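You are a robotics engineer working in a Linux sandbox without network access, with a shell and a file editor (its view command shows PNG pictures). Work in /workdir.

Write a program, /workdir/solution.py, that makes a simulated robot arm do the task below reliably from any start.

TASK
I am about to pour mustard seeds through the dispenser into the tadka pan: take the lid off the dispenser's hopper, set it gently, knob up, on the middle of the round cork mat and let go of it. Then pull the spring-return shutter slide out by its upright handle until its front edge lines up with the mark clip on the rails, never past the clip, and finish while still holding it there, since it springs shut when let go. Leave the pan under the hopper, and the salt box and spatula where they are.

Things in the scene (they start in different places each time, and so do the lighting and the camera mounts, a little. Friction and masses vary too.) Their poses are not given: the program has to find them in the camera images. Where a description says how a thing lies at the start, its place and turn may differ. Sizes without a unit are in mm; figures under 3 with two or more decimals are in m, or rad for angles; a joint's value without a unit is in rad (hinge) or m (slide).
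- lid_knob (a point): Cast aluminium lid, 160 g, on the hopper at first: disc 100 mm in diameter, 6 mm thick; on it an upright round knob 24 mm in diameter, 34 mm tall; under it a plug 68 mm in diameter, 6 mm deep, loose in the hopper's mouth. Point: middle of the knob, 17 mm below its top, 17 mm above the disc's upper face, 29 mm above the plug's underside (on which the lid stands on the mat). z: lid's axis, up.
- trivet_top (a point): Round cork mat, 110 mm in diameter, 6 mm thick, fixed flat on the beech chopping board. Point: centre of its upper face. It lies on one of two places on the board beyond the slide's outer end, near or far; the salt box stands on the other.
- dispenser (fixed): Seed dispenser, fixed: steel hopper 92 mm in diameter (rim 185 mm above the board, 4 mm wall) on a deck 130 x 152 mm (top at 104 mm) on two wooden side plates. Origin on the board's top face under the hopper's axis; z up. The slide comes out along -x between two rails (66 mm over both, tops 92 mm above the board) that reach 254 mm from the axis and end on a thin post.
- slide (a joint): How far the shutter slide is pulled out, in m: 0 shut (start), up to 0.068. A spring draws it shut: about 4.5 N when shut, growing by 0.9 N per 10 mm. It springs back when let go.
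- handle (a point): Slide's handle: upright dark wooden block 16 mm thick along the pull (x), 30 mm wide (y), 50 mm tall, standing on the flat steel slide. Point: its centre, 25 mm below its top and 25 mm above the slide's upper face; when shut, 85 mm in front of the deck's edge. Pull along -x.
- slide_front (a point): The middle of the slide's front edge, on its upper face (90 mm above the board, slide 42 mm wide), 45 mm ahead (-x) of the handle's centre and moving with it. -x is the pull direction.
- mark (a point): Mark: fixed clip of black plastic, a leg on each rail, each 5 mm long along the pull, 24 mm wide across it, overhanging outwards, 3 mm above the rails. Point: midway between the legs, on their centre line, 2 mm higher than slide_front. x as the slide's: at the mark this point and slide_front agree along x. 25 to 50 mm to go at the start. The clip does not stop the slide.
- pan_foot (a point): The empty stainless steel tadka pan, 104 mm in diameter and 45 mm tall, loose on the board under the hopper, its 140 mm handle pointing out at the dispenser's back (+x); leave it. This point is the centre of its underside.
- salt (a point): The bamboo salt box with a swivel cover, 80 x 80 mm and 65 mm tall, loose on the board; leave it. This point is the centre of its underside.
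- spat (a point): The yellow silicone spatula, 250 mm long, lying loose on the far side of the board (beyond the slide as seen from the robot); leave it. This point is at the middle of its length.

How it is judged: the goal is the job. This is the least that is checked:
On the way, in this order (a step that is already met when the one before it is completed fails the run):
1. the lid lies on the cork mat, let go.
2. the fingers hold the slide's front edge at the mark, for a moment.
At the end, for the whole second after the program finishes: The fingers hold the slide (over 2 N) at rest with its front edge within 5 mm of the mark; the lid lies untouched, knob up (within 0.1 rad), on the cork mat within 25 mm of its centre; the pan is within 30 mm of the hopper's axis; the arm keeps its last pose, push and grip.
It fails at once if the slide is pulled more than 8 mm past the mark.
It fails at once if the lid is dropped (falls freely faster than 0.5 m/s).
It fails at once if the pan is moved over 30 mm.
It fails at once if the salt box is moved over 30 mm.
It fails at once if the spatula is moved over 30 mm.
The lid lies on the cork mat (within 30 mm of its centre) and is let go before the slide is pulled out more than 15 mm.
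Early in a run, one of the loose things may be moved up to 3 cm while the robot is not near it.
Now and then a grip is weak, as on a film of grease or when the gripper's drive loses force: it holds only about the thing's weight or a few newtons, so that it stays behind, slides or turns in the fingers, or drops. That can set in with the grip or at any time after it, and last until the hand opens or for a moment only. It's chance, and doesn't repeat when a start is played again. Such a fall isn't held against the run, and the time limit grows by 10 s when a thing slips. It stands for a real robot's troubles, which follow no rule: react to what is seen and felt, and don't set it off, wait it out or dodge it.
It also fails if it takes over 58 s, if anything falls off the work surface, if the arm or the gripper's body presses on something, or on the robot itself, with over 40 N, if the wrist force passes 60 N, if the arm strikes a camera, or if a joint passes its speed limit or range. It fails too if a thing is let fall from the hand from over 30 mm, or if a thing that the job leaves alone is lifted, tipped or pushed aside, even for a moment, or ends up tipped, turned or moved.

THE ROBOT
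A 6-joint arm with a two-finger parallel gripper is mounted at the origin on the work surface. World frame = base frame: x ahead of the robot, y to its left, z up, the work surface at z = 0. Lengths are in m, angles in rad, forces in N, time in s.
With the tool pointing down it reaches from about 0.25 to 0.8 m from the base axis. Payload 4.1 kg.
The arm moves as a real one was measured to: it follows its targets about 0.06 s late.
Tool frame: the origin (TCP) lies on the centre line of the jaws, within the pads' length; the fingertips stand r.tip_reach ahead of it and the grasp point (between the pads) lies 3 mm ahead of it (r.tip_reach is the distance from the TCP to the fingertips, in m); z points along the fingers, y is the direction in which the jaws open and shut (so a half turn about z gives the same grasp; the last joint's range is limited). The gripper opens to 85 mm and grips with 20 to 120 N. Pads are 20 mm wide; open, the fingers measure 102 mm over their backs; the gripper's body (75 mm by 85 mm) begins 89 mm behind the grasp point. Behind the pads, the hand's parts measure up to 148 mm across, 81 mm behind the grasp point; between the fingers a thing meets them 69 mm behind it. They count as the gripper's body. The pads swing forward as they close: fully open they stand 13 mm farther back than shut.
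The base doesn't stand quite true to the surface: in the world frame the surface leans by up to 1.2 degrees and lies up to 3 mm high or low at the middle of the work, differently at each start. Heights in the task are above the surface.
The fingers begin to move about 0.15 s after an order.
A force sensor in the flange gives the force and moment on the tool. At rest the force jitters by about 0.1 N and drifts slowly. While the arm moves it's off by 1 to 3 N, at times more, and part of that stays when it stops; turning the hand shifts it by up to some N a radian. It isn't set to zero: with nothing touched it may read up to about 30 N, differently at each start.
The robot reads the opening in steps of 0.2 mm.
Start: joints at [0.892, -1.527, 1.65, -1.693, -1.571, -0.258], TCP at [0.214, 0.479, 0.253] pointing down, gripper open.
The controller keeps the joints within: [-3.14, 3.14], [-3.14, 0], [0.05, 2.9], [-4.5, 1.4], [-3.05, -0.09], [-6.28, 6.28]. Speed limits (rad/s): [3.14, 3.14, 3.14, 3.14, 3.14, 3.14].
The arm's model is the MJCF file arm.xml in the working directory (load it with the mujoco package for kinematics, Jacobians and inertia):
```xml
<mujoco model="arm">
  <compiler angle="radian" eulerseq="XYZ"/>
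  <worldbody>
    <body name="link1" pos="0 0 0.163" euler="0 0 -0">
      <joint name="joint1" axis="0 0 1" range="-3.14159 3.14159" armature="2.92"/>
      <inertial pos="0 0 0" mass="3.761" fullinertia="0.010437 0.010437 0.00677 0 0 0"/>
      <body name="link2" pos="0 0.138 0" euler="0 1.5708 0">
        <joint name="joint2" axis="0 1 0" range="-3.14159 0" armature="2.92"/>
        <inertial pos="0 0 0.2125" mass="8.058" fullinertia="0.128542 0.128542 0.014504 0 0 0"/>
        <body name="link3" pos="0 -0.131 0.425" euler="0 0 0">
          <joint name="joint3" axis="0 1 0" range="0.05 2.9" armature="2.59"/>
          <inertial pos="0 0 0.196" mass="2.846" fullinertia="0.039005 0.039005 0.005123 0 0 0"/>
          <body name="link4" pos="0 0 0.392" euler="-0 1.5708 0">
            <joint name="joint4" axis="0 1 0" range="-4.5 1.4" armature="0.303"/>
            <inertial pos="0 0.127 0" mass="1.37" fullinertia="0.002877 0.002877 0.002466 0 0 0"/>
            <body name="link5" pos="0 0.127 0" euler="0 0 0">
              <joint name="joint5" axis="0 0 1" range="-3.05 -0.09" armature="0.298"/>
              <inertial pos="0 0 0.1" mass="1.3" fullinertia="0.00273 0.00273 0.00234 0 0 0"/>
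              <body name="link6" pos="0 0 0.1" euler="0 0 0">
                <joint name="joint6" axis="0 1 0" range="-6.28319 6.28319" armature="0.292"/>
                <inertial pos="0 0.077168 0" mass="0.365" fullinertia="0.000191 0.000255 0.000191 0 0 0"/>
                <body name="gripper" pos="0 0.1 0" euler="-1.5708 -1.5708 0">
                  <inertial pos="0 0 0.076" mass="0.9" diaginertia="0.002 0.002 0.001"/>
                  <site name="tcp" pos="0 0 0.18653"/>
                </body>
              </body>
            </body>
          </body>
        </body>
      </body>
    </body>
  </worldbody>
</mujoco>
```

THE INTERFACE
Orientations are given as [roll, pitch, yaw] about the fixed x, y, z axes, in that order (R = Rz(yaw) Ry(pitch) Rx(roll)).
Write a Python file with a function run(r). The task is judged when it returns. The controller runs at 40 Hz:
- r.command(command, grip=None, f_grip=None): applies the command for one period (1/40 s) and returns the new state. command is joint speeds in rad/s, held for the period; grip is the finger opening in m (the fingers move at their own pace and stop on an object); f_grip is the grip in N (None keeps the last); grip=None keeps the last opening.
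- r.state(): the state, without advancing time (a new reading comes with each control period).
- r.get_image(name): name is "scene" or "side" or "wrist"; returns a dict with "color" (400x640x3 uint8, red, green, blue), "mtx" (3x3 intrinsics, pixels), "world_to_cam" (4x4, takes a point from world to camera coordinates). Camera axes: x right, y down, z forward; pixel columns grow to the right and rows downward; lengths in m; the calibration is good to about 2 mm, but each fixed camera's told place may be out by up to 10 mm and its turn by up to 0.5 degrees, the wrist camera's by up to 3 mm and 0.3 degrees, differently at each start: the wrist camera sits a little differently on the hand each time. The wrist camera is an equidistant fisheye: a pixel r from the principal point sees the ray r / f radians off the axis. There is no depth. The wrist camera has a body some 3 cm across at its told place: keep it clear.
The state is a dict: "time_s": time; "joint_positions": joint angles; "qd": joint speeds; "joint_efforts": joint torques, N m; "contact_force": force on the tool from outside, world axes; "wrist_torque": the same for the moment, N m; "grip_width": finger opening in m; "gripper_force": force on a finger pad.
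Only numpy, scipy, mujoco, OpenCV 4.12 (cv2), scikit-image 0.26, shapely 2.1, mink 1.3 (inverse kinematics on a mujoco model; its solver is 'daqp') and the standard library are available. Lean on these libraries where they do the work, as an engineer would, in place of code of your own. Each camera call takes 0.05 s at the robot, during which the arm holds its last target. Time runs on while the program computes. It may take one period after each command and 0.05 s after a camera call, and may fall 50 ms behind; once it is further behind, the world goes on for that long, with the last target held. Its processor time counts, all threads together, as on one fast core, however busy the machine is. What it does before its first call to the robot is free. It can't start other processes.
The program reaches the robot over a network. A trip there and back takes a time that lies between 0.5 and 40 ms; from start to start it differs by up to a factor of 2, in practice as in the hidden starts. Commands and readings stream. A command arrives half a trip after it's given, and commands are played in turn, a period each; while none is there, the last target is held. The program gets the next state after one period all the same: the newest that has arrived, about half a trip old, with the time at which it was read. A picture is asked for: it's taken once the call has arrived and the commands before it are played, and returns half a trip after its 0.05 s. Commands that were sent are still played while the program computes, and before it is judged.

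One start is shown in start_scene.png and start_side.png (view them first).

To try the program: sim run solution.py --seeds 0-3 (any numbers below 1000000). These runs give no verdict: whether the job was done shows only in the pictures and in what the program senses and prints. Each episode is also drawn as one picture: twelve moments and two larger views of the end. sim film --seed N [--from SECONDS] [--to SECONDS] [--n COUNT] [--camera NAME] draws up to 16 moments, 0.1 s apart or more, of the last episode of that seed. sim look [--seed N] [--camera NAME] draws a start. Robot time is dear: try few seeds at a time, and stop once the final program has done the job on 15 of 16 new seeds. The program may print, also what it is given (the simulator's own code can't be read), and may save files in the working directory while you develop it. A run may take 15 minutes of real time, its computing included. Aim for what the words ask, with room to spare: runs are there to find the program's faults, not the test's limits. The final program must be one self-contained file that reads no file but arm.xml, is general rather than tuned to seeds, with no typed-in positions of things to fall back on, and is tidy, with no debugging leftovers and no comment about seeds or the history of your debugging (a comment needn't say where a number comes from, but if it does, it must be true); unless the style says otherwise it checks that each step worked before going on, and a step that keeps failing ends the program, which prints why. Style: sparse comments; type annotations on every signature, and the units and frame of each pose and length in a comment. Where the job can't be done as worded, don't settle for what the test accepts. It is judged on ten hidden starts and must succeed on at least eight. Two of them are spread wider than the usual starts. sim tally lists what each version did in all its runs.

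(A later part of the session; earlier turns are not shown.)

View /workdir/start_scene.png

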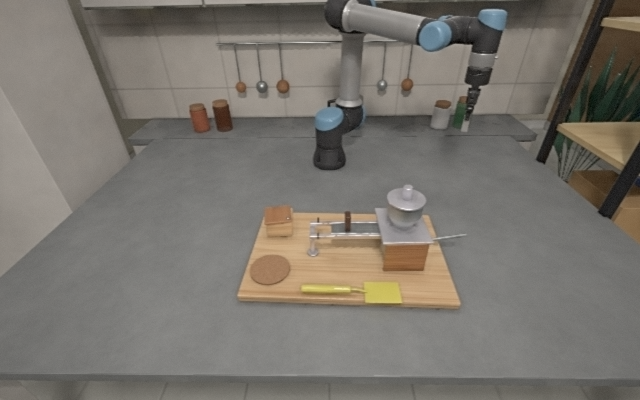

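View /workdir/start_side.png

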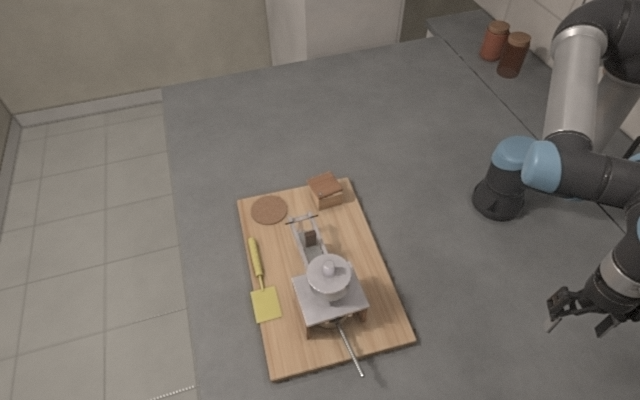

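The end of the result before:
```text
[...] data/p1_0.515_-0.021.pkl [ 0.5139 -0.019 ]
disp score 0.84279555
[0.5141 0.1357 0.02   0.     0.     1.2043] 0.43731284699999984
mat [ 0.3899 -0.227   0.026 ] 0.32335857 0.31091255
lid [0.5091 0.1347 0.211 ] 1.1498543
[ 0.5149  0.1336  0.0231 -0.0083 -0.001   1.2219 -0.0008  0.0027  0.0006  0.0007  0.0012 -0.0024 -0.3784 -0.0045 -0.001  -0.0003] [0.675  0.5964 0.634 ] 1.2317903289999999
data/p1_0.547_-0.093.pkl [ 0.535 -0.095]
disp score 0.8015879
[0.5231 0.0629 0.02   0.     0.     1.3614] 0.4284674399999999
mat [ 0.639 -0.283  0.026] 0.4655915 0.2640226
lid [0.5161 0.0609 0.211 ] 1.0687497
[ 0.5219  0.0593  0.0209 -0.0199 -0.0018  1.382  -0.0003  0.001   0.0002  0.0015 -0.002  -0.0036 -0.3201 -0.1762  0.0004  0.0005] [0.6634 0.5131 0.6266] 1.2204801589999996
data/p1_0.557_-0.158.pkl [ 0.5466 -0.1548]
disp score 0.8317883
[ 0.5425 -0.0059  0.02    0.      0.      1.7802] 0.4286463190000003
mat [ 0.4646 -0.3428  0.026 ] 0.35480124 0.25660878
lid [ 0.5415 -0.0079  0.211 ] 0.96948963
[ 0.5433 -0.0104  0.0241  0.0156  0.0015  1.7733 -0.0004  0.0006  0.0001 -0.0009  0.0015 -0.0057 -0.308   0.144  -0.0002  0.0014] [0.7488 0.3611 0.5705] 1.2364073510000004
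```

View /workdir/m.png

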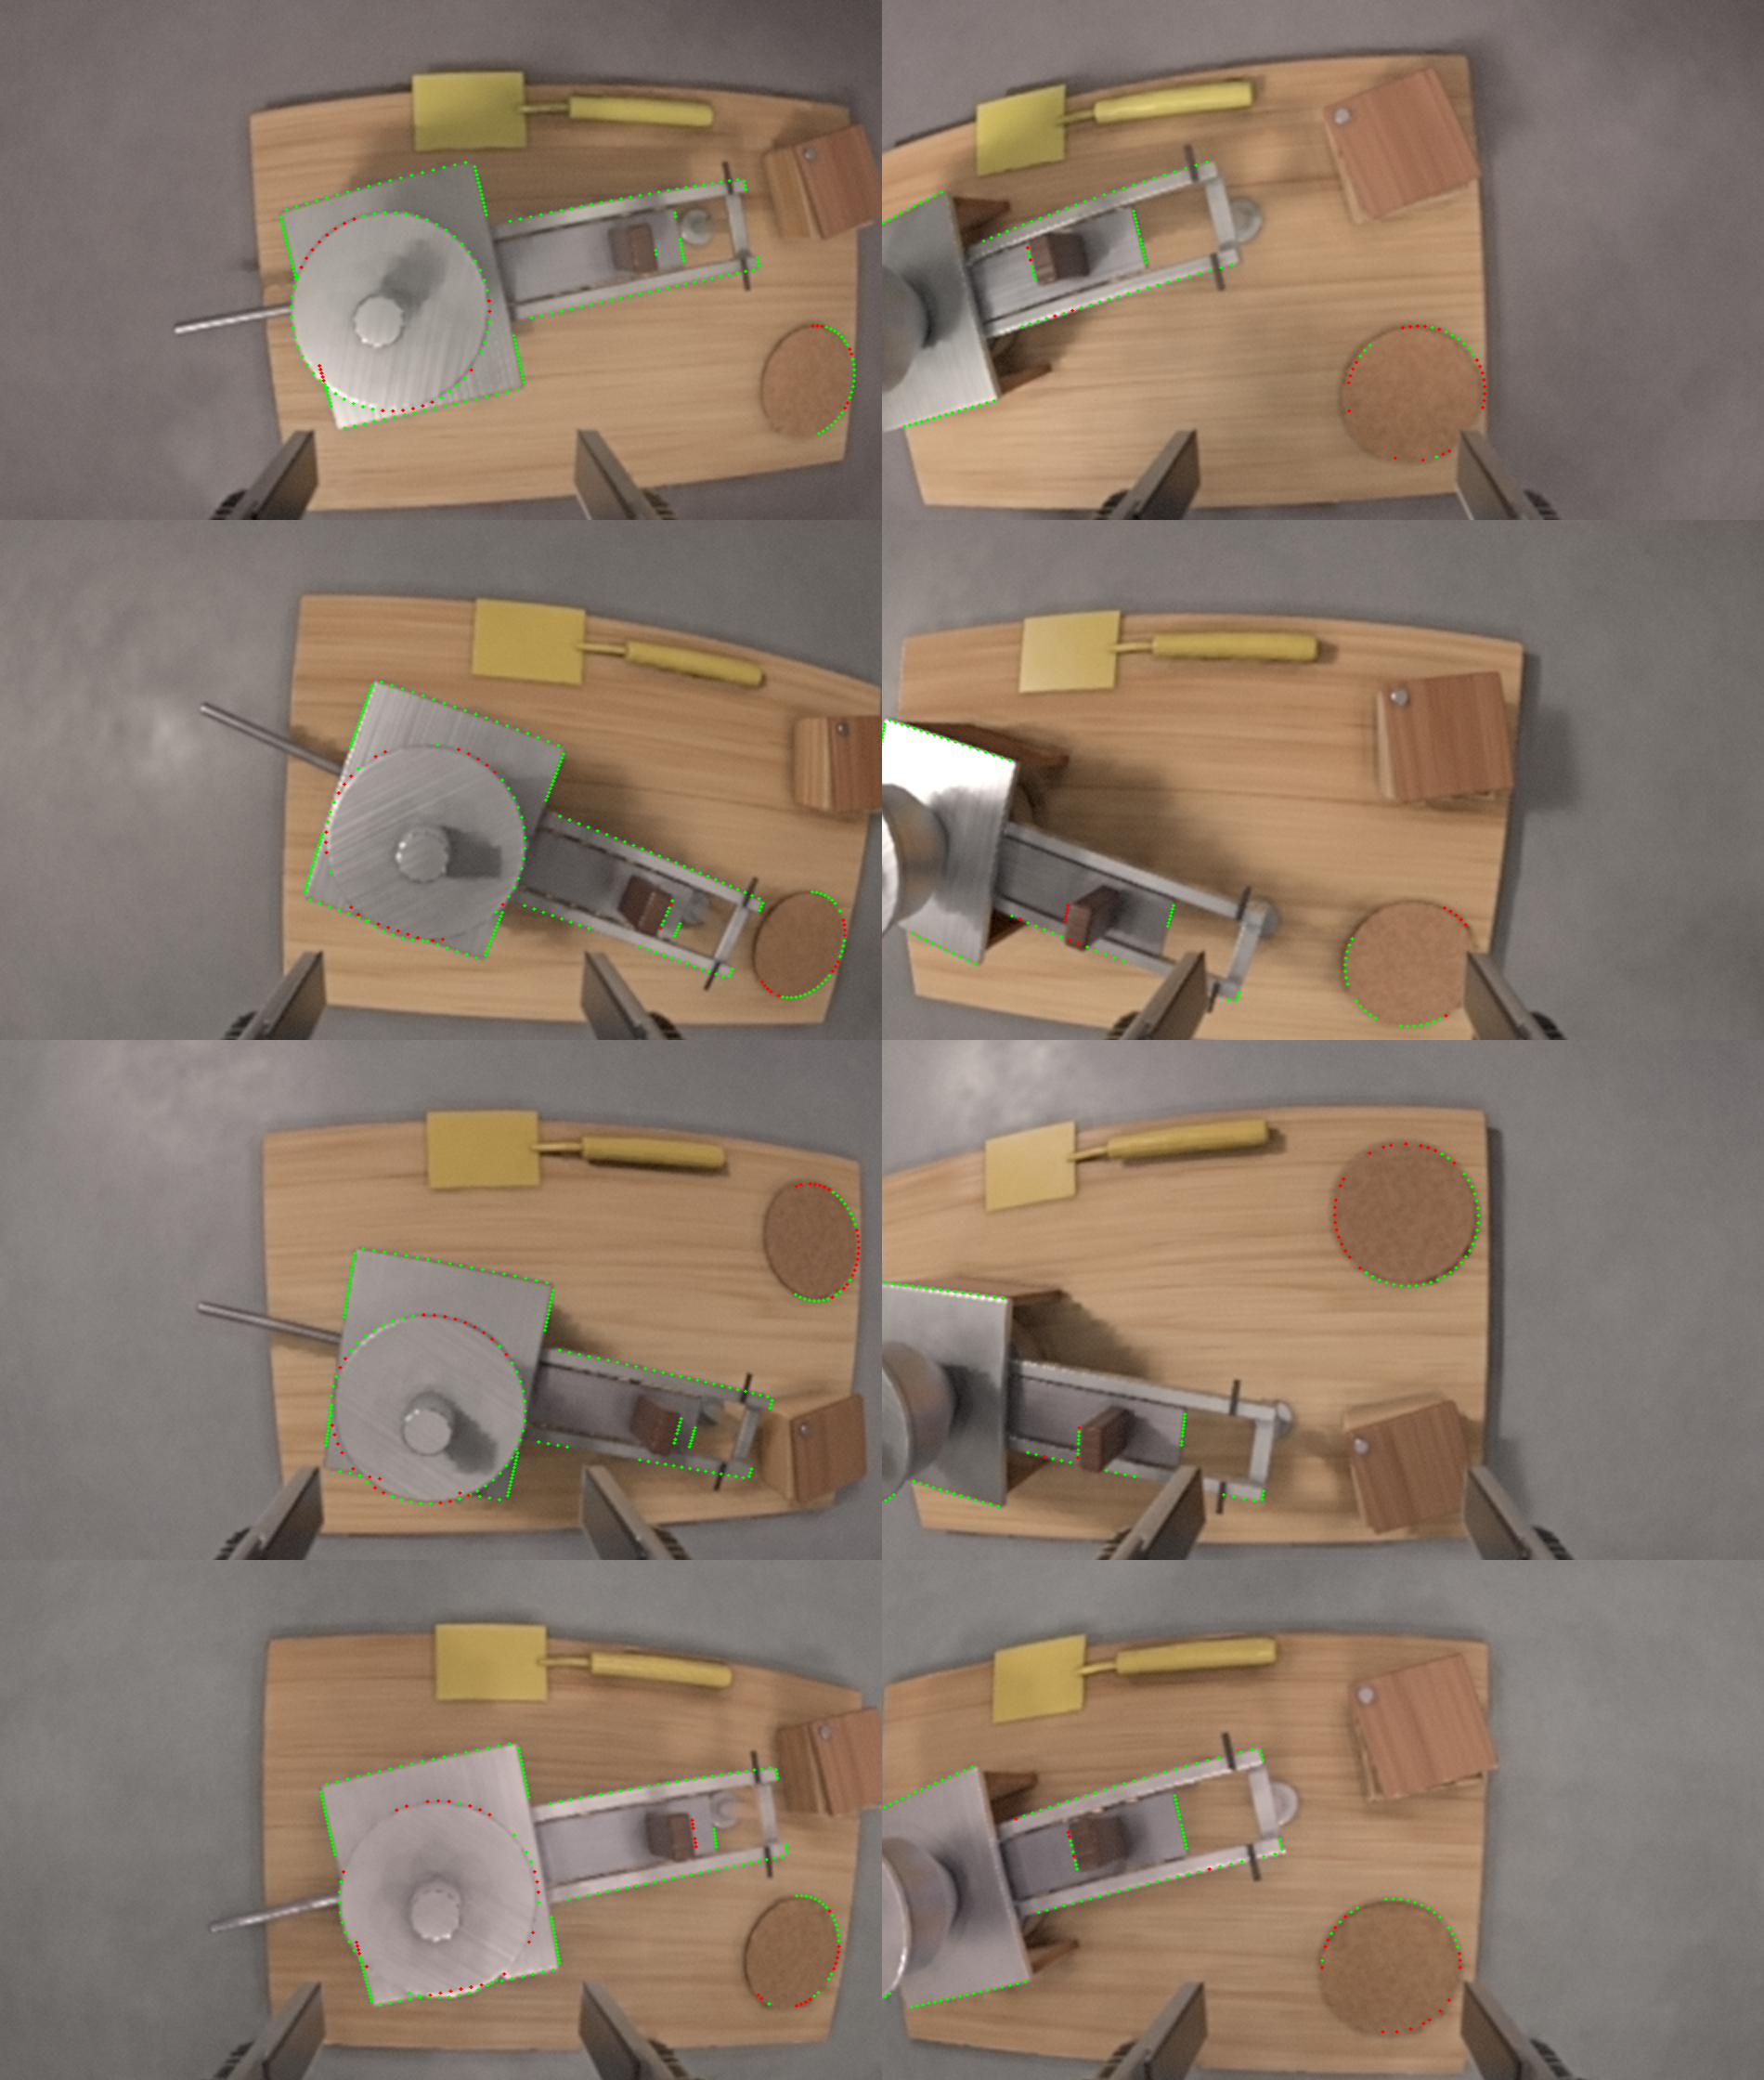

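```bash
cd /workdir; cat > act.py <<'E'


DT = 1 / 40
OPEN = 0.085


class Arm:
    """Straight-line tool moves, the gripper and the sensors. Poses are the TCP's, world frame."""

    def __init__(self, robot: Any) -> None:
        self.model = mink.Configuration(mujoco.MjModel.from_xml_path("arm.xml"))
        self.task = mink.FrameTask("tcp", "site", position_cost=1.0, orientation_cost=0.5)
        self.robot = robot
        self.state = robot.state()
        self.model.update(np.array(self.state["joint_positions"]))
        self.forces = [np.array(self.state["contact_force"])]

    @property
    def pose(self) -> Array:
        """The pose last commanded."""
        return self.model.get_transform_frame_to_world("tcp", "site").as_matrix()

    @property
    def width(self) -> float:
        return self.state["grip_width"]

    def force(self, periods: int = 2) -> Array:
        """Mean of the latest force readings (N, world axes, not zeroed)."""
        return np.mean(self.forces[-periods:], axis=0)

    def tick(self, speeds: Array, **grip: float) -> None:
        self.state = self.robot.command(speeds, **grip)
        self.forces.append(np.array(self.state["contact_force"]))

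    def wait(self, seconds: float) -> None:
        for _ in range(round(seconds / DT)):
            self.tick(np.zeros(6))

    def step_to(self, pose: Array) -> None:
        before = self.model.q
        self.task.set_target(mink.SE3.from_matrix(pose))
        for _ in range(2):
            self.model.integrate_inplace(mink.solve_ik(self.model, [self.task], 1.0, "daqp", 1e-6), 1.0)
        speeds = (self.model.q - before) / DT
        speeds /= max(1.0, np.abs(speeds).max() / 2.6)
        self.model.update(before + speeds * DT)
        self.tick(speeds)

    def move(self, goal: Array, speed: float = 0.25, stop: Callable[[], bool] | None = None) -> bool:
        """Go straight to `goal` at a mean `speed` (m/s); False if `stop` ended the move early."""
        start = self.pose
        shift = goal[:3, 3] - start[:3, 3]
        turn = Rotation.from_matrix(goal[:3, :3] @ start[:3, :3].T).as_rotvec()
        length = np.linalg.norm(shift)
        duration = max(length / speed, np.linalg.norm(turn) / 1.1, np.sqrt(length / 0.3), 0.2)
        for phase in np.linspace(0, 1, int(duration / DT) + 2)[1:]:
            share = phase ** 3 * (10 - 15 * phase + 6 * phase ** 2)
            pose = shifted(start, share * shift)
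            pose[:3, :3] = Rotation.from_rotvec(share * turn).as_matrix() @ start[:3, :3]
            self.step_to(pose)
            if stop and stop():
                return False
        if np.linalg.norm(self.pose[:3, 3] - goal[:3, 3]) > 0.002:
            raise StepFailed(f"the arm cannot reach {goal[:3, 3].round(3)}")
        return True

    def feel(self, goal: Array, speed: float, limit: float) -> bool:
        """Creep straight to `goal` at `speed` (m/s); True if a force over `limit` (N) stopped it."""
        self.wait(0.2)
        start, zero = self.pose, self.force(4)
        shift = goal[:3, 3] - start[:3, 3]
        for share in np.linspace(0, 1, int(np.linalg.norm(shift) / speed / DT) + 2)[1:]:
            self.step_to(shifted(start, share * shift))
            if -(self.force() - zero) @ unit(shift) > limit:
                return True
        return False

    def set_jaws(self, opening: float, force: float | None = None, speed: float = 0.1) -> None:
        """Move the fingers towards `opening` (m) at `speed` (m/s) and wait until they stand."""
        for width in np.linspace(self.width, opening, int(abs(self.width - opening) / speed / DT) + 2):
            self.tick(np.zeros(6), grip=width, f_grip=force)
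        self.wait(0.2)
        for _ in range(15):
            before = self.width
            self.wait(0.1)
            if abs(self.width - before) < 0.0003:
                break

    def look(self) -> View:
        self.wait(0.2)
        return View.of(self.robot.get_image("wrist"), fisheye=True)


def shifted(pose: Array, shift: Array) -> Array:
    """`pose` moved by `shift` (m, world axes)."""
    moved = pose.copy()
    moved[:3, 3] += shift
    return moved


def hand_pose(frame: Array, point: Array, turn: float = 0.0) -> Array:
    """World pose of the hand pointing down `frame` with its TCP at `point` (m, that frame).

    With no `turn` (rad) the jaws close along the frame's x and the camera is on its -y side.
    """
    return frame @ make_pose(point, (np.pi, 0, turn - np.pi / 2))


def run(r: Any) -> None:
    np.set_printoptions(precision=4,suppress=True,linewidth=160)
    arm = Arm(r)
    c = find_board([View.of(r.get_image(n), False) for n in ("scene", "side")])
    cam = np.array([0.068,0,0])
    def view_from(frame, eye, turn=0.0):
        pose = hand_pose(frame, eye, turn)
        arm.move(shifted(pose, -pose[:3,:3]@np.array([0.068,0,-0.166])))
        return arm.look()
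    arm.move(shifted(arm.pose,(0.02,-0.02,0.06)))
    vs=[view_from(make_pose((*c,BOARD_GUESS),(0,0,np.pi/2)),(0,0.01,0.50))]
    d=find_dispenser(vs[0],c); D=make_pose(d[:3],d[3:])
    vs.append(view_from(D,(-0.27,0.0,0.43)))
    vs.append(view_from(D,(-0.13,0.07,0.42),0.7))
    vs.append(view_from(D,(-0.02,-0.06,0.42),-0.7))
    vs.append(view_from(D,(0.0,0.06,0.42),-0.0))
    def unpack(p):
        D=make_pose(p[:3],p[3:6]); L=D.copy()
        L[:3,3]=transform(D,[*p[12:14],RIM_Z+.006])
        return [D,L],p[6:12]
    st=np.r_[d,np.zeros(8)]
    sp=np.r_[.02,.02,.02,.005,.005,.1,[.001]*3,[.0015]*3,[.01]*2]
    p,sup=fit_outlines(vs,[DISPENSER,LID],unpack,st,sp,(8,4,2.5,2)); print(p,sup)
    (D,L),mount=unpack(p)
    pts=transform(D,grid(np.arange(-0.48,-0.2,0.002),np.arange(-0.32,0.32,0.002),MAT_Z))
    s=sum(circle_votes(v.remounted(mount),pts,MAT_RADIUS) for v in vs[:2]); i=np.unravel_index(s.argmax(),s.shape); M=D.copy(); M[:3,3]=pts[i]
    print('mat',pts[i],s.max(),s[np.linalg.norm(pts-pts[i],axis=2)>0.02].max(),arm.state['time_s'])
    mat=transform(np.linalg.inv(D),pts[i])
    g=r.tip_reach+0.005
    arm.tick(np.zeros(6),grip=0.055)
    arm.move(hand_pose(L,(0,0,g+0.045)))
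    arm.move(hand_pose(L,(0,0,g)),0.06); arm.wait(0.2)
    arm.set_jaws(0.0,40); arm.look(); print('grip',arm.width,arm.state['gripper_force'])
    arm.move(hand_pose(L,(0,0,g+0.04)),0.05); arm.look()
    side=np.sign(mat[1])
    arm.move(hand_pose(D,(-0.15,side*0.11,0.191+g+0.04)),0.2); arm.look()
    arm.move(hand_pose(M,(0,0,g+0.012+0.13)),0.2)
    arm.move(hand_pose(M,(0,0,g+0.012+0.03)),0.15); arm.look()
    print('touch',arm.feel(hand_pose(M,(0,0,g+0.012-0.006)),0.015,3), (np.linalg.inv(M)@arm.pose)[2,3]-g-0.012)
    arm.wait(0.1)
    arm.set_jaws(0.06,speed=0.05)
    arm.tick(np.zeros(6),grip=OPEN) if 0 else None
    arm.move(hand_pose(M,(0,0,0.19)))
    arm.tick(np.zeros(6),grip=OPEN)
    view_from(M,(0,0,0.36))
    vs.append(view_from(D,(-0.17,0,0.345)))
    def unpack2(p): return [make_pose(p[:3],p[3:6])],p[6:12]
    p2,sup=fit_outlines(vs[:],[DISPENSER],unpack2,np.r_[p[:3],0,0,p[5],np.zeros(6)],sp[:12],(6,3,2)); print(p2,sup)
    (D,),mount=unpack2(p2)
    arm.tick(np.zeros(6),grip=0.045)
    arm.move(hand_pose(D,(HANDLE_X-0.002,0,0.18)))
    arm.move(hand_pose(D,(HANDLE_X-0.002,0,0.125)),0.06);arm.wait(0.2)
    arm.set_jaws(0.0,40,0.05); arm.look(); print('grip',arm.width,arm.state['gripper_force'])
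    for x in (0.012,0.024):
        arm.move(hand_pose(D,(HANDLE_X-x,0,0.125)),0.02); arm.look()
    print(arm.state['time_s'])
E
cat > rec.py <<'E'


class _Rec:
    def __init__(s,r): s.r=r; s.tip_reach=r.tip_reach; s.log=[]; s.ims=[]
    def state(s): return s.r.state()
    def command(s,c,grip=None,f_grip=None):
        st=s.r.command(c,grip=grip,f_grip=f_grip); s.log.append((np.array(c),grip,st)); return st
    def get_image(s,n):
        im=s.r.get_image(n); s.ims.append(dict(im,name=n,state=s.r.state())); return im
_run=run
def run(r):
    import pickle,time
    R=_Rec(r)
    try: _run(R)
    finally:
        e=np.linalg.inv(R.ims[0]['world_to_cam'])[:3,3]
        f=f'data/r_{time.time():.2f}.pkl'; print(f)
        pickle.dump(dict(log=R.log,ims=R.ims),open(f,'wb'))
E
cat vis.py act.py rec.py > dev.py; sim run dev.py --seeds 2-4
```

```text
seed 2: ran (27.58 s, 0.55 s of it while the program computed)
  peaks (forces smoothed over 0.04 s; joint_speed as a share of its limit): {'wrist_N': 19.43, 'joint_speed': 0.82}
  printed:
    disp score 0.84286106
    [ 0.5152  0.1352  0.0231 -0.0004 -0.0074  1.2211  0.0001  0.0026  0.0006 -0.0013  0.0008 -0.0007 -0.0005  0.0007] [0.788  0.7514]
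    mat [ 0.388  -0.2251  0.0262] 0.96694285 0.46728528 7.4583
    grip 0.02158 40.600929509382695
    touch True -0.0030309278339228293
    [ 0.5153  0.1352  0.0233  0.0003 -0.01    1.2207  0.      0.0032  0.0008 -0.0001  0.001  -0.0013] [0.7845]
    grip 0.014442 39.90674078464508
    26.225
    data/r_1799221689.52.pkl
seed 3: ran (27.38 s, 0.54 s of it while the program computed)
  peaks (forces smoothed over 0.04 s; joint_speed as a share of its limit): {'wrist_N': 10.95, 'joint_speed': 0.82}
  printed:
    disp score 0.8245091
    [ 0.5214  0.0599  0.0202 -0.0062 -0.0042  1.3829 -0.001   0.001   0.0002 -0.0005 -0.0001 -0.0032 -0.0004  0.0011] [0.7763 0.6578]
    mat [ 0.6391 -0.2842  0.026 ] 0.7987617 0.548699 7.775
    grip 0.021414 40.37305241916329
    touch True 0.0003749999996015621
    [ 0.5214  0.0599  0.0203 -0.0061 -0.0051  1.3826 -0.0011  0.0012  0.0003 -0.0001  0.0001 -0.0033] [0.7593]
    grip 0.014442 40.40090203285217
    26.0083
    data/r_1799221689.25.pkl
seed 4: ran (27.07 s, 0.54 s of it while the program computed)
  peaks (forces smoothed over 0.04 s; joint_speed as a share of its limit): {'wrist_N': 10.64, 'joint_speed': 0.82}
  printed:
    disp score 0.84652734
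    [ 0.5438 -0.0108  0.0244  0.005  -0.0003  1.7743 -0.0014  0.0003  0.0001 -0.0011  0.0012 -0.0051 -0.0006  0.0002] [0.8017 0.5275]
    mat [ 0.4646 -0.3396  0.031 ] 0.7822667 0.43322393 8.0833
    grip 0.02158 40.60858494602144
    touch True 0.006618556701023327
    [ 0.5437 -0.0109  0.0244  0.0045  0.0001  1.7745 -0.0016  0.0003  0.0001 -0.0007  0.0015 -0.0049] [0.7838]
    grip 0.014608 39.34210002422333
    25.7
    data/r_1799221690.83.pkl
seed 2 drawn, picture: /workdir/pics/film_9_2.png
seed 3 drawn, picture: /workdir/pics/film_9_3.png
seed 4 drawn, picture: /workdir/pics/film_9_4.png
3 run
```

View /workdir/pics/film_9_2.png

```bash
cd /workdir; cat > show.py <<'E'
import cv2,numpy as np,pickle,sys
f=sys.argv[1]; o=pickle.load(open(f,'rb'))
ims=[]
for k,i in enumerate(o['ims']):
    if i['name']!='wrist': continue
    im=i['color'][...,::-1].copy(); cv2.putText(im,f"{k} t={i['state']['time_s']:.1f}",(5,20),0,.6,(0,255,255),2); ims.append(im)
if len(sys.argv)>2: ims=ims[int(sys.argv[2]):]
while len(ims)%3: ims.append(ims[0]*0)
cv2.imwrite('m.png',np.vstack([np.hstack(ims[i:i+3]) for i in range(0,len(ims),3)]))
E
python show.py data/r_1799221689.52.pkl 2
cat > lg.py <<'E'
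import numpy as np,pickle,sys
np.set_printoptions(precision=1,suppress=True,linewidth=160)
o=pickle.load(open(sys.argv[1],'rb')); a,b,k=float(sys.argv[2]),float(sys.argv[3]),int(sys.argv[4])
import mujoco
m=mujoco.MjModel.from_xml_path('arm.xml'); d=mujoco.MjData(m)
for c,g,s in o['log'][::k]:
    if a<=s['time_s']<=b:
        d.qpos[:]=s['joint_positions']; mujoco.mj_kinematics(m,d)
        print(f"{s['time_s']:.2f}",d.site_xpos[0]*1000,s['contact_force'],f"w={s['grip_width']*1000:.1f} f={s['gripper_force']:.1f}",g if g is None else round(g,4))
E
python lg.py data/r_1799221689.52.pkl 8.5 27 4
```

View /workdir/m.png

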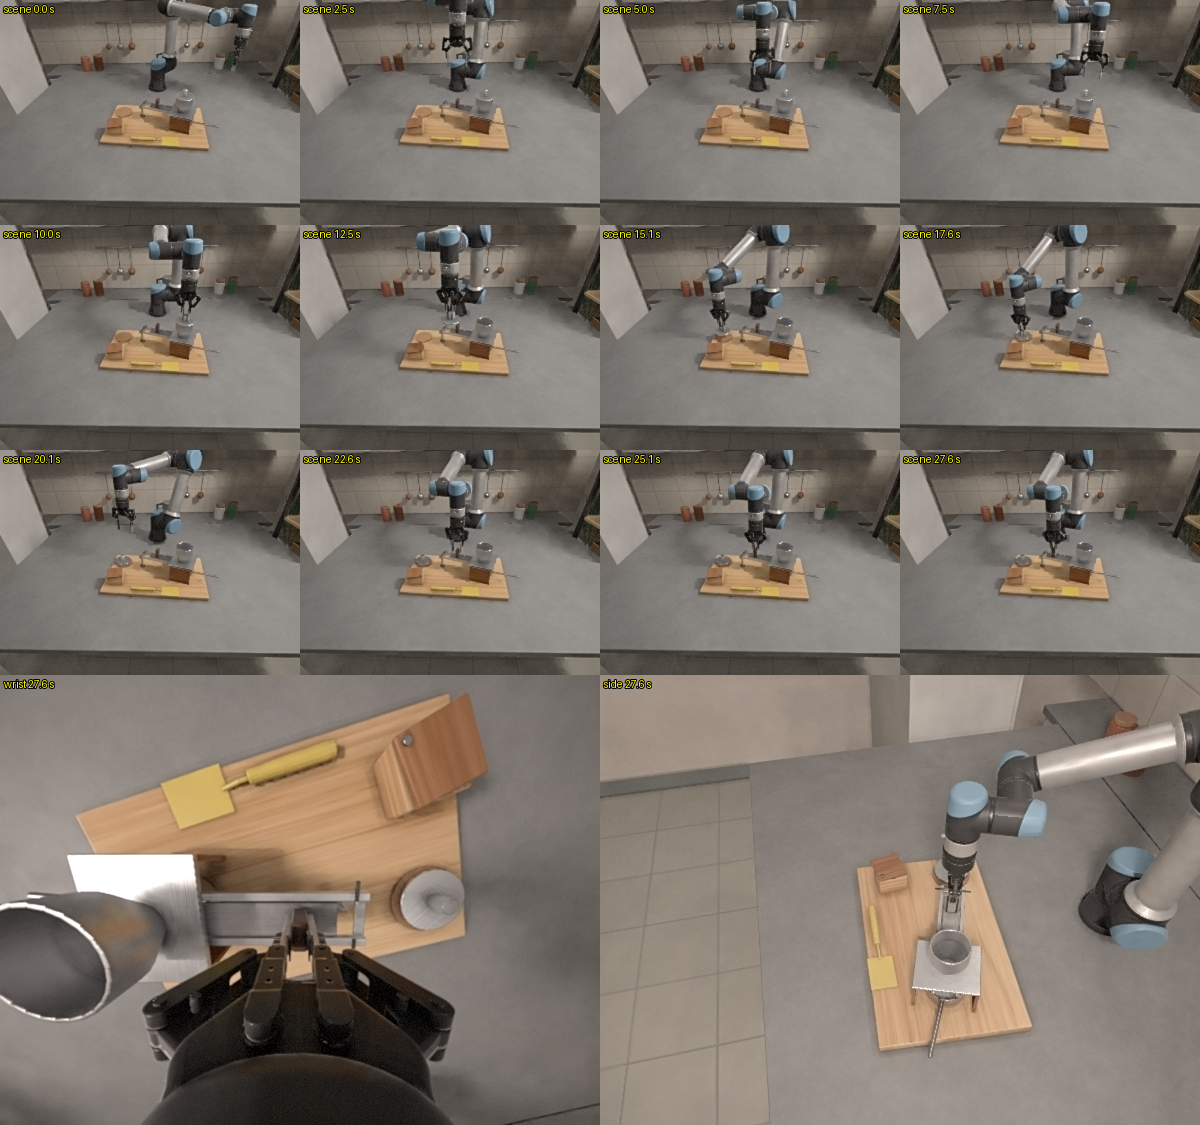

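```text
8.50 [513.7 133.  285.8] [-1.1 -2.7 -6.4] w=54.9 f=0.0 None
8.60 [513.7 133.1 285.3] [-1.5 -2.5 -6. ] w=54.9 f=0.0 None
8.70 [513.7 133.2 281.3] [-1.6 -2.3 -5.6] w=54.9 f=0.0 None
8.80 [513.7 133.3 273. ] [-1.  -2.7 -4.4] w=54.9 f=0.0 None
8.90 [513.7 133.4 262.1] [-1.  -1.8 -5.7] w=54.9 f=0.0 None
9.00 [513.6 133.4 251.6] [-2.6 -2.2 -6. ] w=54.9 f=0.0 None
9.10 [513.6 133.5 244.2] [-1.5 -2.1 -6. ] w=54.9 f=0.0 None
9.20 [513.6 133.5 241.2] [-1.7 -2.3 -6.7] w=54.9 f=0.0 None
9.30 [513.7 133.5 241. ] [-1.6 -2.7 -6.2] w=54.9 f=0.0 None
9.40 [513.7 133.5 241.1] [-1.7 -2.4 -5.9] w=54.9 f=0.0 None
9.50 [513.7 133.5 241.1] [-1.4 -2.3 -6. ] w=54.9 f=0.0 0.0475
9.60 [513.7 133.5 241.1] [-1.6 -2.7 -6. ] w=53.6 f=0.0 0.0375
9.70 [513.7 133.5 241.1] [-1.8 -2.5 -5.9] w=43.8 f=0.0 0.0275
9.80 [513.7 133.5 241.1] [-1.5 -2.7 -5.8] w=33.9 f=0.0 0.0175
9.90 [513.7 133.5 241.1] [-2.6 -5.9 -4.8] w=23.7 f=1.5 0.0075
10.00 [513.9 133.5 241.4] [-2.3 -2.8 -2.6] w=21.6 f=40.6 None
10.10 [513.9 133.5 241.4] [-2.5 -2.6 -2.9] w=21.6 f=40.6 None
10.20 [513.9 133.5 241.4] [-2.3 -2.9 -2.4] w=21.6 f=40.6 None
10.30 [513.8 133.5 241.4] [-2.1 -3.  -2.8] w=21.6 f=40.6 None
10.40 [513.9 133.5 241.4] [-2.4 -2.8 -2.7] w=21.6 f=40.6 None
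10.57 [513.9 133.5 241.4] [-2.  -2.9 -2.8] w=21.6 f=40.6 None
10.67 [513.8 133.5 241.5] [-1.2 -2.  -7.2] w=21.6 f=40.2 None
10.77 [513.5 133.5 243.4] [-1.3 -2.4 -8.7] w=21.6 f=40.1 None
10.87 [513.5 133.4 249.1] [-1.8 -2.4 -9.1] w=21.6 f=40.1 None
10.97 [513.5 133.4 257.5] [-1.7 -1.4 -8.4] w=21.6 f=40.1 None
11.07 [513.6 133.3 266.8] [-2.3 -2.4 -7.4] w=21.6 f=40.1 None
11.17 [513.6 133.3 274.7] [-2.  -1.7 -8. ] w=21.6 f=40.1 None
11.27 [513.6 133.2 279.5] [-1.3 -1.9 -7.9] w=21.6 f=40.1 None
11.37 [513.6 133.2 281. ] [-1.5 -2.7 -8.1] w=21.6 f=40.1 None
11.47 [513.5 133.2 280.9] [-1.8 -2.6 -8.6] w=21.6 f=40.1 None
11.63 [513.5 133.2 280.9] [-2.  -2.6 -8.5] w=21.6 f=40.1 None
11.73 [513.7 132.6 280.9] [-1.7 -1.2 -8.3] w=21.6 f=40.1 None
11.83 [515.6 126.1 280.9] [-1.9 -0.9 -7.6] w=21.6 f=40.1 None
11.93 [520.7 109.1 280.9] [-1.5  0.1 -6.7] w=21.6 f=40.1 None
12.03 [528.8  81.8 280.7] [-1.8 -1.  -8.1] w=21.6 f=40.1 None
12.13 [538.8  48.1 280.5] [-0.4 -1.3 -9.7] w=21.6 f=40.1 None
12.23 [549.   13.6 280.2] [ 1.4 -4.2 -7.6] w=21.6 f=40.1 None
12.33 [557.6 -15.7 280. ] [-0.1 -2.6 -7.6] w=21.6 f=40.1 None
12.43 [563.4 -35.4 279.8] [-1.4 -3.1 -7.9] w=21.6 f=40.1 None
12.53 [565.9 -44.2 279.7] [-1.5 -3.3 -8.5] w=21.6 f=40.1 None
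12.63 [566.3 -45.4 279.7] [-1.9 -2.5 -8.3] w=21.6 f=40.1 None
12.73 [566.3 -45.2 279.8] [-1.9 -2.2 -8.2] w=21.6 f=40.1 None
12.90 [566.3 -45.2 279.8] [-1.9 -1.9 -8. ] w=21.6 f=40.1 None
13.00 [565.3 -46.2 279.3] [-1.  -1.7 -8.1] w=21.6 f=40.1 None
13.10 [560.7 -50.9 277.1] [ 0.1 -0.7 -7.3] w=21.6 f=40.1 None
13.20 [550.9 -60.8 272.5] [-0.1 -1.3 -8.3] w=21.6 f=40.1 None
13.30 [535.5 -76.4 265.2] [-1.6  0.3 -7.2] w=21.6 f=40.1 None
13.40 [515.4 -96.8 255.7] [-0.1 -1.6 -8. ] w=21.6 f=40.1 None
13.50 [ 492.  -120.5  244.6] [-0.5 -2.2 -8. ] w=21.6 f=40.1 None
13.60 [ 467.3 -145.5  232.9] [-2.4 -3.5 -8.4] w=21.6 f=40.1 None
13.70 [ 443.4 -169.6  221.6] [-2.3 -4.  -8.4] w=21.6 f=40.1 None
13.80 [ 422.4 -190.9  211.7] [-2.3 -3.5 -8. ] w=21.6 f=40.1 None
13.90 [ 405.8 -207.6  203.8] [-1.3 -2.2 -7.4] w=21.6 f=40.1 None
14.00 [ 394.7 -218.8  198.5] [-2.9 -3.7 -8.3] w=21.6 f=40.1 None
14.10 [ 389.  -224.6  195.8] [-0.9 -2.7 -8. ] w=21.6 f=40.1 None
14.20 [ 387.4 -226.2  195.1] [-1.1 -2.3 -7.9] w=21.6 f=40.1 None
14.30 [ 387.5 -226.3  194.2] [-0.6 -0.9 -6.3] w=21.6 f=40.1 None
14.40 [ 387.8 -226.4  185.4] [-0.9 -3.  -6.6] w=21.6 f=40.1 None
14.50 [ 387.9 -226.3  165.1] [-1.8 -2.8 -7. ] w=21.6 f=40.1 None
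14.60 [ 387.8 -225.9  138. ] [-2.1 -1.6 -7.1] w=21.6 f=40.1 None
14.70 [ 387.6 -225.5  113.3] [-0.9 -2.1 -8.1] w=21.6 f=40.1 None
14.80 [ 387.4 -225.2   98.5] [-2.6 -2.4 -9.5] w=21.6 f=40.1 None
14.90 [ 387.6 -225.3   94.9] [-1.3 -1.9 -7.9] w=21.6 f=40.1 None
15.00 [ 387.7 -225.5   95. ] [-1.5 -1.5 -7.5] w=21.6 f=40.1 None
15.16 [ 387.8 -225.5   95.1] [-2.  -1.4 -7.4] w=21.6 f=40.1 None
15.26 [ 387.8 -225.5   95.1] [-2.  -1.5 -7.5] w=21.6 f=40.1 None
15.36 [ 387.8 -225.5   95. ] [-1.9 -1.4 -6.9] w=21.6 f=40.1 None
15.46 [ 387.8 -225.5   93.8] [-1.9 -1.7 -7.1] w=21.6 f=40.1 None
15.56 [ 387.8 -225.5   92.3] [-2.4 -1.9 -7.2] w=21.6 f=40.1 None
15.66 [ 387.8 -225.5   90.8] [-1.6 -1.8 -7.7] w=21.6 f=40.1 None
15.76 [ 387.8 -225.4   89.3] [-1.8 -1.5 -7.4] w=21.6 f=40.1 None
15.86 [ 387.8 -225.4   87.9] [-1.8 -1.6 -7.2] w=21.6 f=40.1 None
15.96 [ 387.8 -225.4   86.4] [-1.2 -1.6 -6.7] w=21.6 f=40.1 None
16.06 [ 387.8 -225.4   84.9] [-1.8 -1.8 -6.8] w=21.6 f=40.1 None
16.16 [ 387.8 -225.4   83.4] [-1.8 -2.1 -7.7] w=21.6 f=40.1 None
16.26 [ 387.8 -225.4   81.9] [-1.3 -2.4 -8.2] w=21.6 f=40.1 None
16.36 [ 387.8 -225.4   80.4] [-1.3 -2.  -7.6] w=21.6 f=40.1 None
16.46 [ 387.8 -225.4   79. ] [-1.6 -1.8 -8. ] w=21.6 f=40.1 None
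16.56 [ 387.8 -225.4   77.5] [-1.4 -2.2 -7.2] w=21.6 f=40.1 None
16.66 [ 387.8 -225.3   76. ] [-1.  -1.9 -7.8] w=21.6 f=40.1 None
16.76 [ 387.8 -225.3   74.5] [-2.2 -3.1 -7.7] w=21.6 f=40.1 None
16.86 [ 387.8 -225.3   73. ] [-2.  -2.7 -7.6] w=21.6 f=40.1 None
16.96 [ 387.8 -225.3   71.5] [-1.5 -2.  -7.6] w=21.6 f=40.1 None
17.06 [ 387.8 -225.3   70.1] [-1.2 -2.1 -7.8] w=21.6 f=40.1 None
17.16 [ 387.8 -225.3   68.5] [-2.3 -2.1 -7.6] w=21.6 f=40.1 None
17.26 [ 387.8 -225.3   67.1] [-1.6 -2.  -7.7] w=21.6 f=40.1 None
17.36 [ 387.9 -225.3   65.6] [-2.  -1.6 -7.2] w=21.6 f=40.1 None
17.46 [ 387.9 -225.3   64.1] [-1.3 -2.  -8.7] w=21.6 f=40.1 None
17.56 [ 388.  -225.4   62.9] [-6.3  2.4 14.3] w=21.6 f=42.1 None
17.66 [ 388.2 -225.6   62.9] [-6.2  1.7 11.6] w=21.6 f=41.9 0.0216
17.76 [ 388.2 -225.6   62.9] [-5.3  1.8 11.1] w=21.6 f=41.8 0.0265
17.86 [ 388.2 -225.6   62.7] [-0.8 -2.6 -3. ] w=23.6 f=6.0 0.0315
17.96 [ 388.  -225.4   62.3] [-1.6 -2.4 -6.2] w=28.6 f=0.0 0.0365
18.06 [ 387.9 -225.4   62.2] [-1.7 -2.  -6. ] w=33.5 f=0.0 0.0414
18.16 [ 387.9 -225.3   62.2] [-1.  -2.3 -5.7] w=38.5 f=0.0 0.0464
18.26 [ 387.9 -225.3   62.2] [-1.1 -2.1 -5.4] w=43.5 f=0.0 0.0513
18.36 [ 387.9 -225.4   62.2] [-1.5 -2.3 -5.4] w=48.3 f=0.0 0.0563
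18.46 [ 387.9 -225.4   62.2] [-1.1 -2.3 -5.6] w=53.3 f=0.0 None
18.56 [ 387.9 -225.3   62.2] [-1.4 -2.2 -5.8] w=58.3 f=0.0 None
18.66 [ 388.  -225.3   62.2] [-1.4 -1.8 -5.8] w=59.9 f=0.0 None
18.76 [ 387.9 -225.4   62.2] [-1.9 -2.  -5.6] w=59.9 f=0.0 None
18.86 [ 387.8 -225.2   63.4] [-1.1 -1.6 -7.2] w=59.9 f=0.0 None
18.96 [ 387.5 -225.1   74.6] [-1.2 -0.5 -8.7] w=59.9 f=0.0 None
19.06 [ 387.5 -225.3  101.6] [-2.6 -2.  -8.2] w=59.9 f=0.0 None
19.16 [ 387.7 -225.9  139.5] [-2.5 -1.5 -5.4] w=59.9 f=0.0 None
19.26 [ 387.8 -226.3  177.5] [-2.5 -3.5 -4.9] w=59.9 f=0.0 None
19.36 [ 387.9 -226.6  204.6] [-1.9 -1.8 -5.7] w=59.9 f=0.0 None
19.46 [ 387.8 -226.7  215.7] [-0.9 -1.7 -5.8] w=59.9 f=0.0 None
19.56 [ 387.4 -226.4  216.5] [-1.3 -2.  -7.1] w=59.9 f=0.0 None
19.66 [ 381.8 -224.4  216.5] [ 1.6 -3.1 -6.9] w=64.7 f=0.0 None
19.76 [ 363.9 -217.8  217.5] [-0.6 -3.2 -5.2] w=79.7 f=0.0 None
19.86 [ 341.2 -209.5  219.1] [-3.  -2.5 -7.2] w=85.0 f=0.0 None
19.96 [ 326.5 -204.1  220.2] [-2.6 -0.7 -7.1] w=85.0 f=0.0 None
20.06 [ 323.5 -203.1  220.5] [-1.7 -2.4 -6.4] w=85.0 f=0.0 None
20.16 [ 323.6 -203.1  220.3] [-1.6 -2.5 -6.6] w=85.0 f=0.0 None
20.32 [ 323.6 -203.   220.2] [-1.7 -2.6 -6.2] w=85.0 f=0.0 None
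20.42 [ 325.  -199.2  219.8] [-2.7 -4.4 -5.6] w=85.0 f=0.0 None
20.52 [ 330.5 -183.3  218.2] [-3.5 -4.2 -7.3] w=85.0 f=0.0 None
20.62 [ 341.  -153.1  215.3] [-1.4 -1.9 -6.4] w=85.0 f=0.0 None
20.72 [ 354.8 -113.1  211.5] [-0.8 -1.4 -6.7] w=85.0 f=0.0 None
20.82 [369.2 -70.9 207.5] [-3.  -0.5 -5. ] w=85.0 f=0.0 None
20.92 [381.4 -35.  204. ] [-0.8 -0.9 -5.2] w=85.0 f=0.0 None
21.02 [389.2 -12.  201.8] [ 0.3  0.9 -5.5] w=85.0 f=0.0 None
21.12 [392.2  -3.  200.8] [-1.7 -1.7 -5.5] w=85.0 f=0.0 None
21.22 [392.5  -2.2 200.8] [-2.2 -2.2 -5.9] w=85.0 f=0.0 None
21.32 [392.6  -2.4 200.8] [-2.  -2.7 -5.9] w=85.0 f=0.0 None
21.59 [392.7  -2.4 200.8] [-2.6 -2.8 -6. ] w=85.0 f=0.0 None
21.69 [398.7  -3.  201. ] [-4.5 -2.3 -5.1] w=80.3 f=0.0 None
21.79 [418.4  -4.9 201.5] [-3.3 -2.7 -7. ] w=65.4 f=0.0 None
21.89 [443.3  -7.4 201.7] [ 0.6 -3.8 -4.6] w=50.3 f=0.0 None
21.99 [459.5  -9.  201.6] [ 0.7 -3.1 -6.6] w=45.0 f=0.0 None
22.09 [462.7  -9.3 201.6] [-1.2 -2.7 -6.5] w=45.0 f=0.0 None
22.19 [462.7  -9.3 200.9] [-2.2 -1.6 -5.6] w=45.0 f=0.0 None
22.29 [462.7  -9.3 197.1] [-2.  -2.1 -5.1] w=45.0 f=0.0 None
22.39 [462.7  -9.2 189.8] [-0.7 -3.3 -4.7] w=45.0 f=0.0 None
22.49 [462.7  -9.1 179.7] [-1.8 -1.9 -5.8] w=45.0 f=0.0 None
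22.59 [462.7  -9.  168.7] [-1.4 -3.3 -6. ] w=45.0 f=0.0 None
22.69 [462.6  -8.8 158.6] [-1.1 -2.1 -6.3] w=45.0 f=0.0 None
22.79 [462.6  -8.8 151.3] [-2.3 -2.5 -5.5] w=45.0 f=0.0 None
22.89 [462.7  -8.7 147.6] [-2.  -2.8 -5.8] w=45.0 f=0.0 None
22.99 [462.7  -8.7 146.7] [-1.7 -2.  -5.8] w=45.0 f=0.0 None
23.09 [462.7  -8.8 146.8] [-1.5 -2.  -5.3] w=45.0 f=0.0 None
23.19 [462.8  -8.8 146.8] [-1.7 -2.2 -5.1] w=45.0 f=0.0 0.0437
23.29 [462.8  -8.7 146.8] [-1.6 -2.2 -4.8] w=45.0 f=0.0 0.0387
23.39 [462.8  -8.7 146.8] [-1.6 -2.  -5.3] w=41.7 f=0.0 0.0337
23.49 [462.8  -8.7 146.8] [-1.9 -2.4 -4.9] w=36.7 f=0.0 0.0287
23.59 [462.8  -8.8 146.8] [-1.4 -2.1 -4.9] w=31.7 f=0.0 0.0237
23.69 [462.8  -8.7 146.8] [-2.1 -2.3 -5.1] w=26.7 f=0.0 0.0187
23.79 [462.7  -8.7 146.8] [-1.9 -1.9 -4.9] w=21.7 f=0.0 0.0137
23.89 [462.9  -8.3 146.9] [ 0.1  2.5 -3.6] w=16.8 f=2.4 0.0087
23.99 [463.   -8.3 147.1] [-1.4  2.8 -1.6] w=14.4 f=39.9 0.0037
24.09 [463.   -8.3 147.1] [-1.3  3.  -1.4] w=14.4 f=39.9 None
24.19 [463.   -8.3 147.1] [-1.   2.6 -1.3] w=14.4 f=39.9 None
24.29 [463.   -8.3 147.1] [-1.3  3.  -1.3] w=14.4 f=39.9 None
24.39 [462.9  -8.3 147.1] [-1.1  2.6 -1.6] w=14.4 f=39.9 None
24.49 [463.   -8.3 147. ] [-0.9  2.7 -1.2] w=14.4 f=39.9 None
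24.66 [462.9  -8.3 147. ] [-1.1  2.7 -1.1] w=14.4 f=39.9 None
24.76 [462.9  -8.5 147.1] [-0.9  3.5 -1.9] w=14.4 f=39.9 None
24.86 [462.3 -10.2 147. ] [-0.2  3.1 -1.8] w=14.4 f=39.8 None
24.96 [461.1 -13.4 147. ] [ 0.3  4.1 -3.3] w=14.4 f=39.8 None
25.06 [460.  -16.4 147. ] [-0.5  3.8 -3.8] w=14.4 f=39.8 None
25.16 [459.6 -17.6 146.9] [ 0.2  3.8 -3.5] w=14.4 f=39.8 None
25.26 [459.6 -17.6 146.9] [ 0.3  3.9 -3.4] w=14.4 f=39.8 None
25.43 [459.6 -17.6 146.9] [-0.1  3.5 -3.6] w=14.4 f=39.8 None
25.52 [459.5 -17.8 146.9] [ 0.5  4.1 -3.1] w=14.4 f=39.8 None
25.62 [459.1 -18.9 146.9] [ 0.   4.5 -3.4] w=14.4 f=39.7 None
25.73 [458.1 -21.6 146.8] [-0.2  4.6 -3.7] w=14.4 f=39.7 None
25.82 [456.9 -24.8 146.8] [ 0.2  4.4 -3.6] w=14.4 f=39.7 None
25.93 [455.9 -27.5 146.8] [ 1.8  4.3 -3.7] w=14.4 f=39.7 None
26.02 [455.5 -28.7 146.8] [ 1.2  4.8 -3.7] w=14.4 f=39.7 None
26.12 [455.5 -28.8 146.7] [ 1.3  4.5 -4.1] w=14.4 f=39.7 None
26.23 [455.5 -28.8 146.8] [ 1.1  4.5 -3.5] w=14.4 f=39.7 None
```

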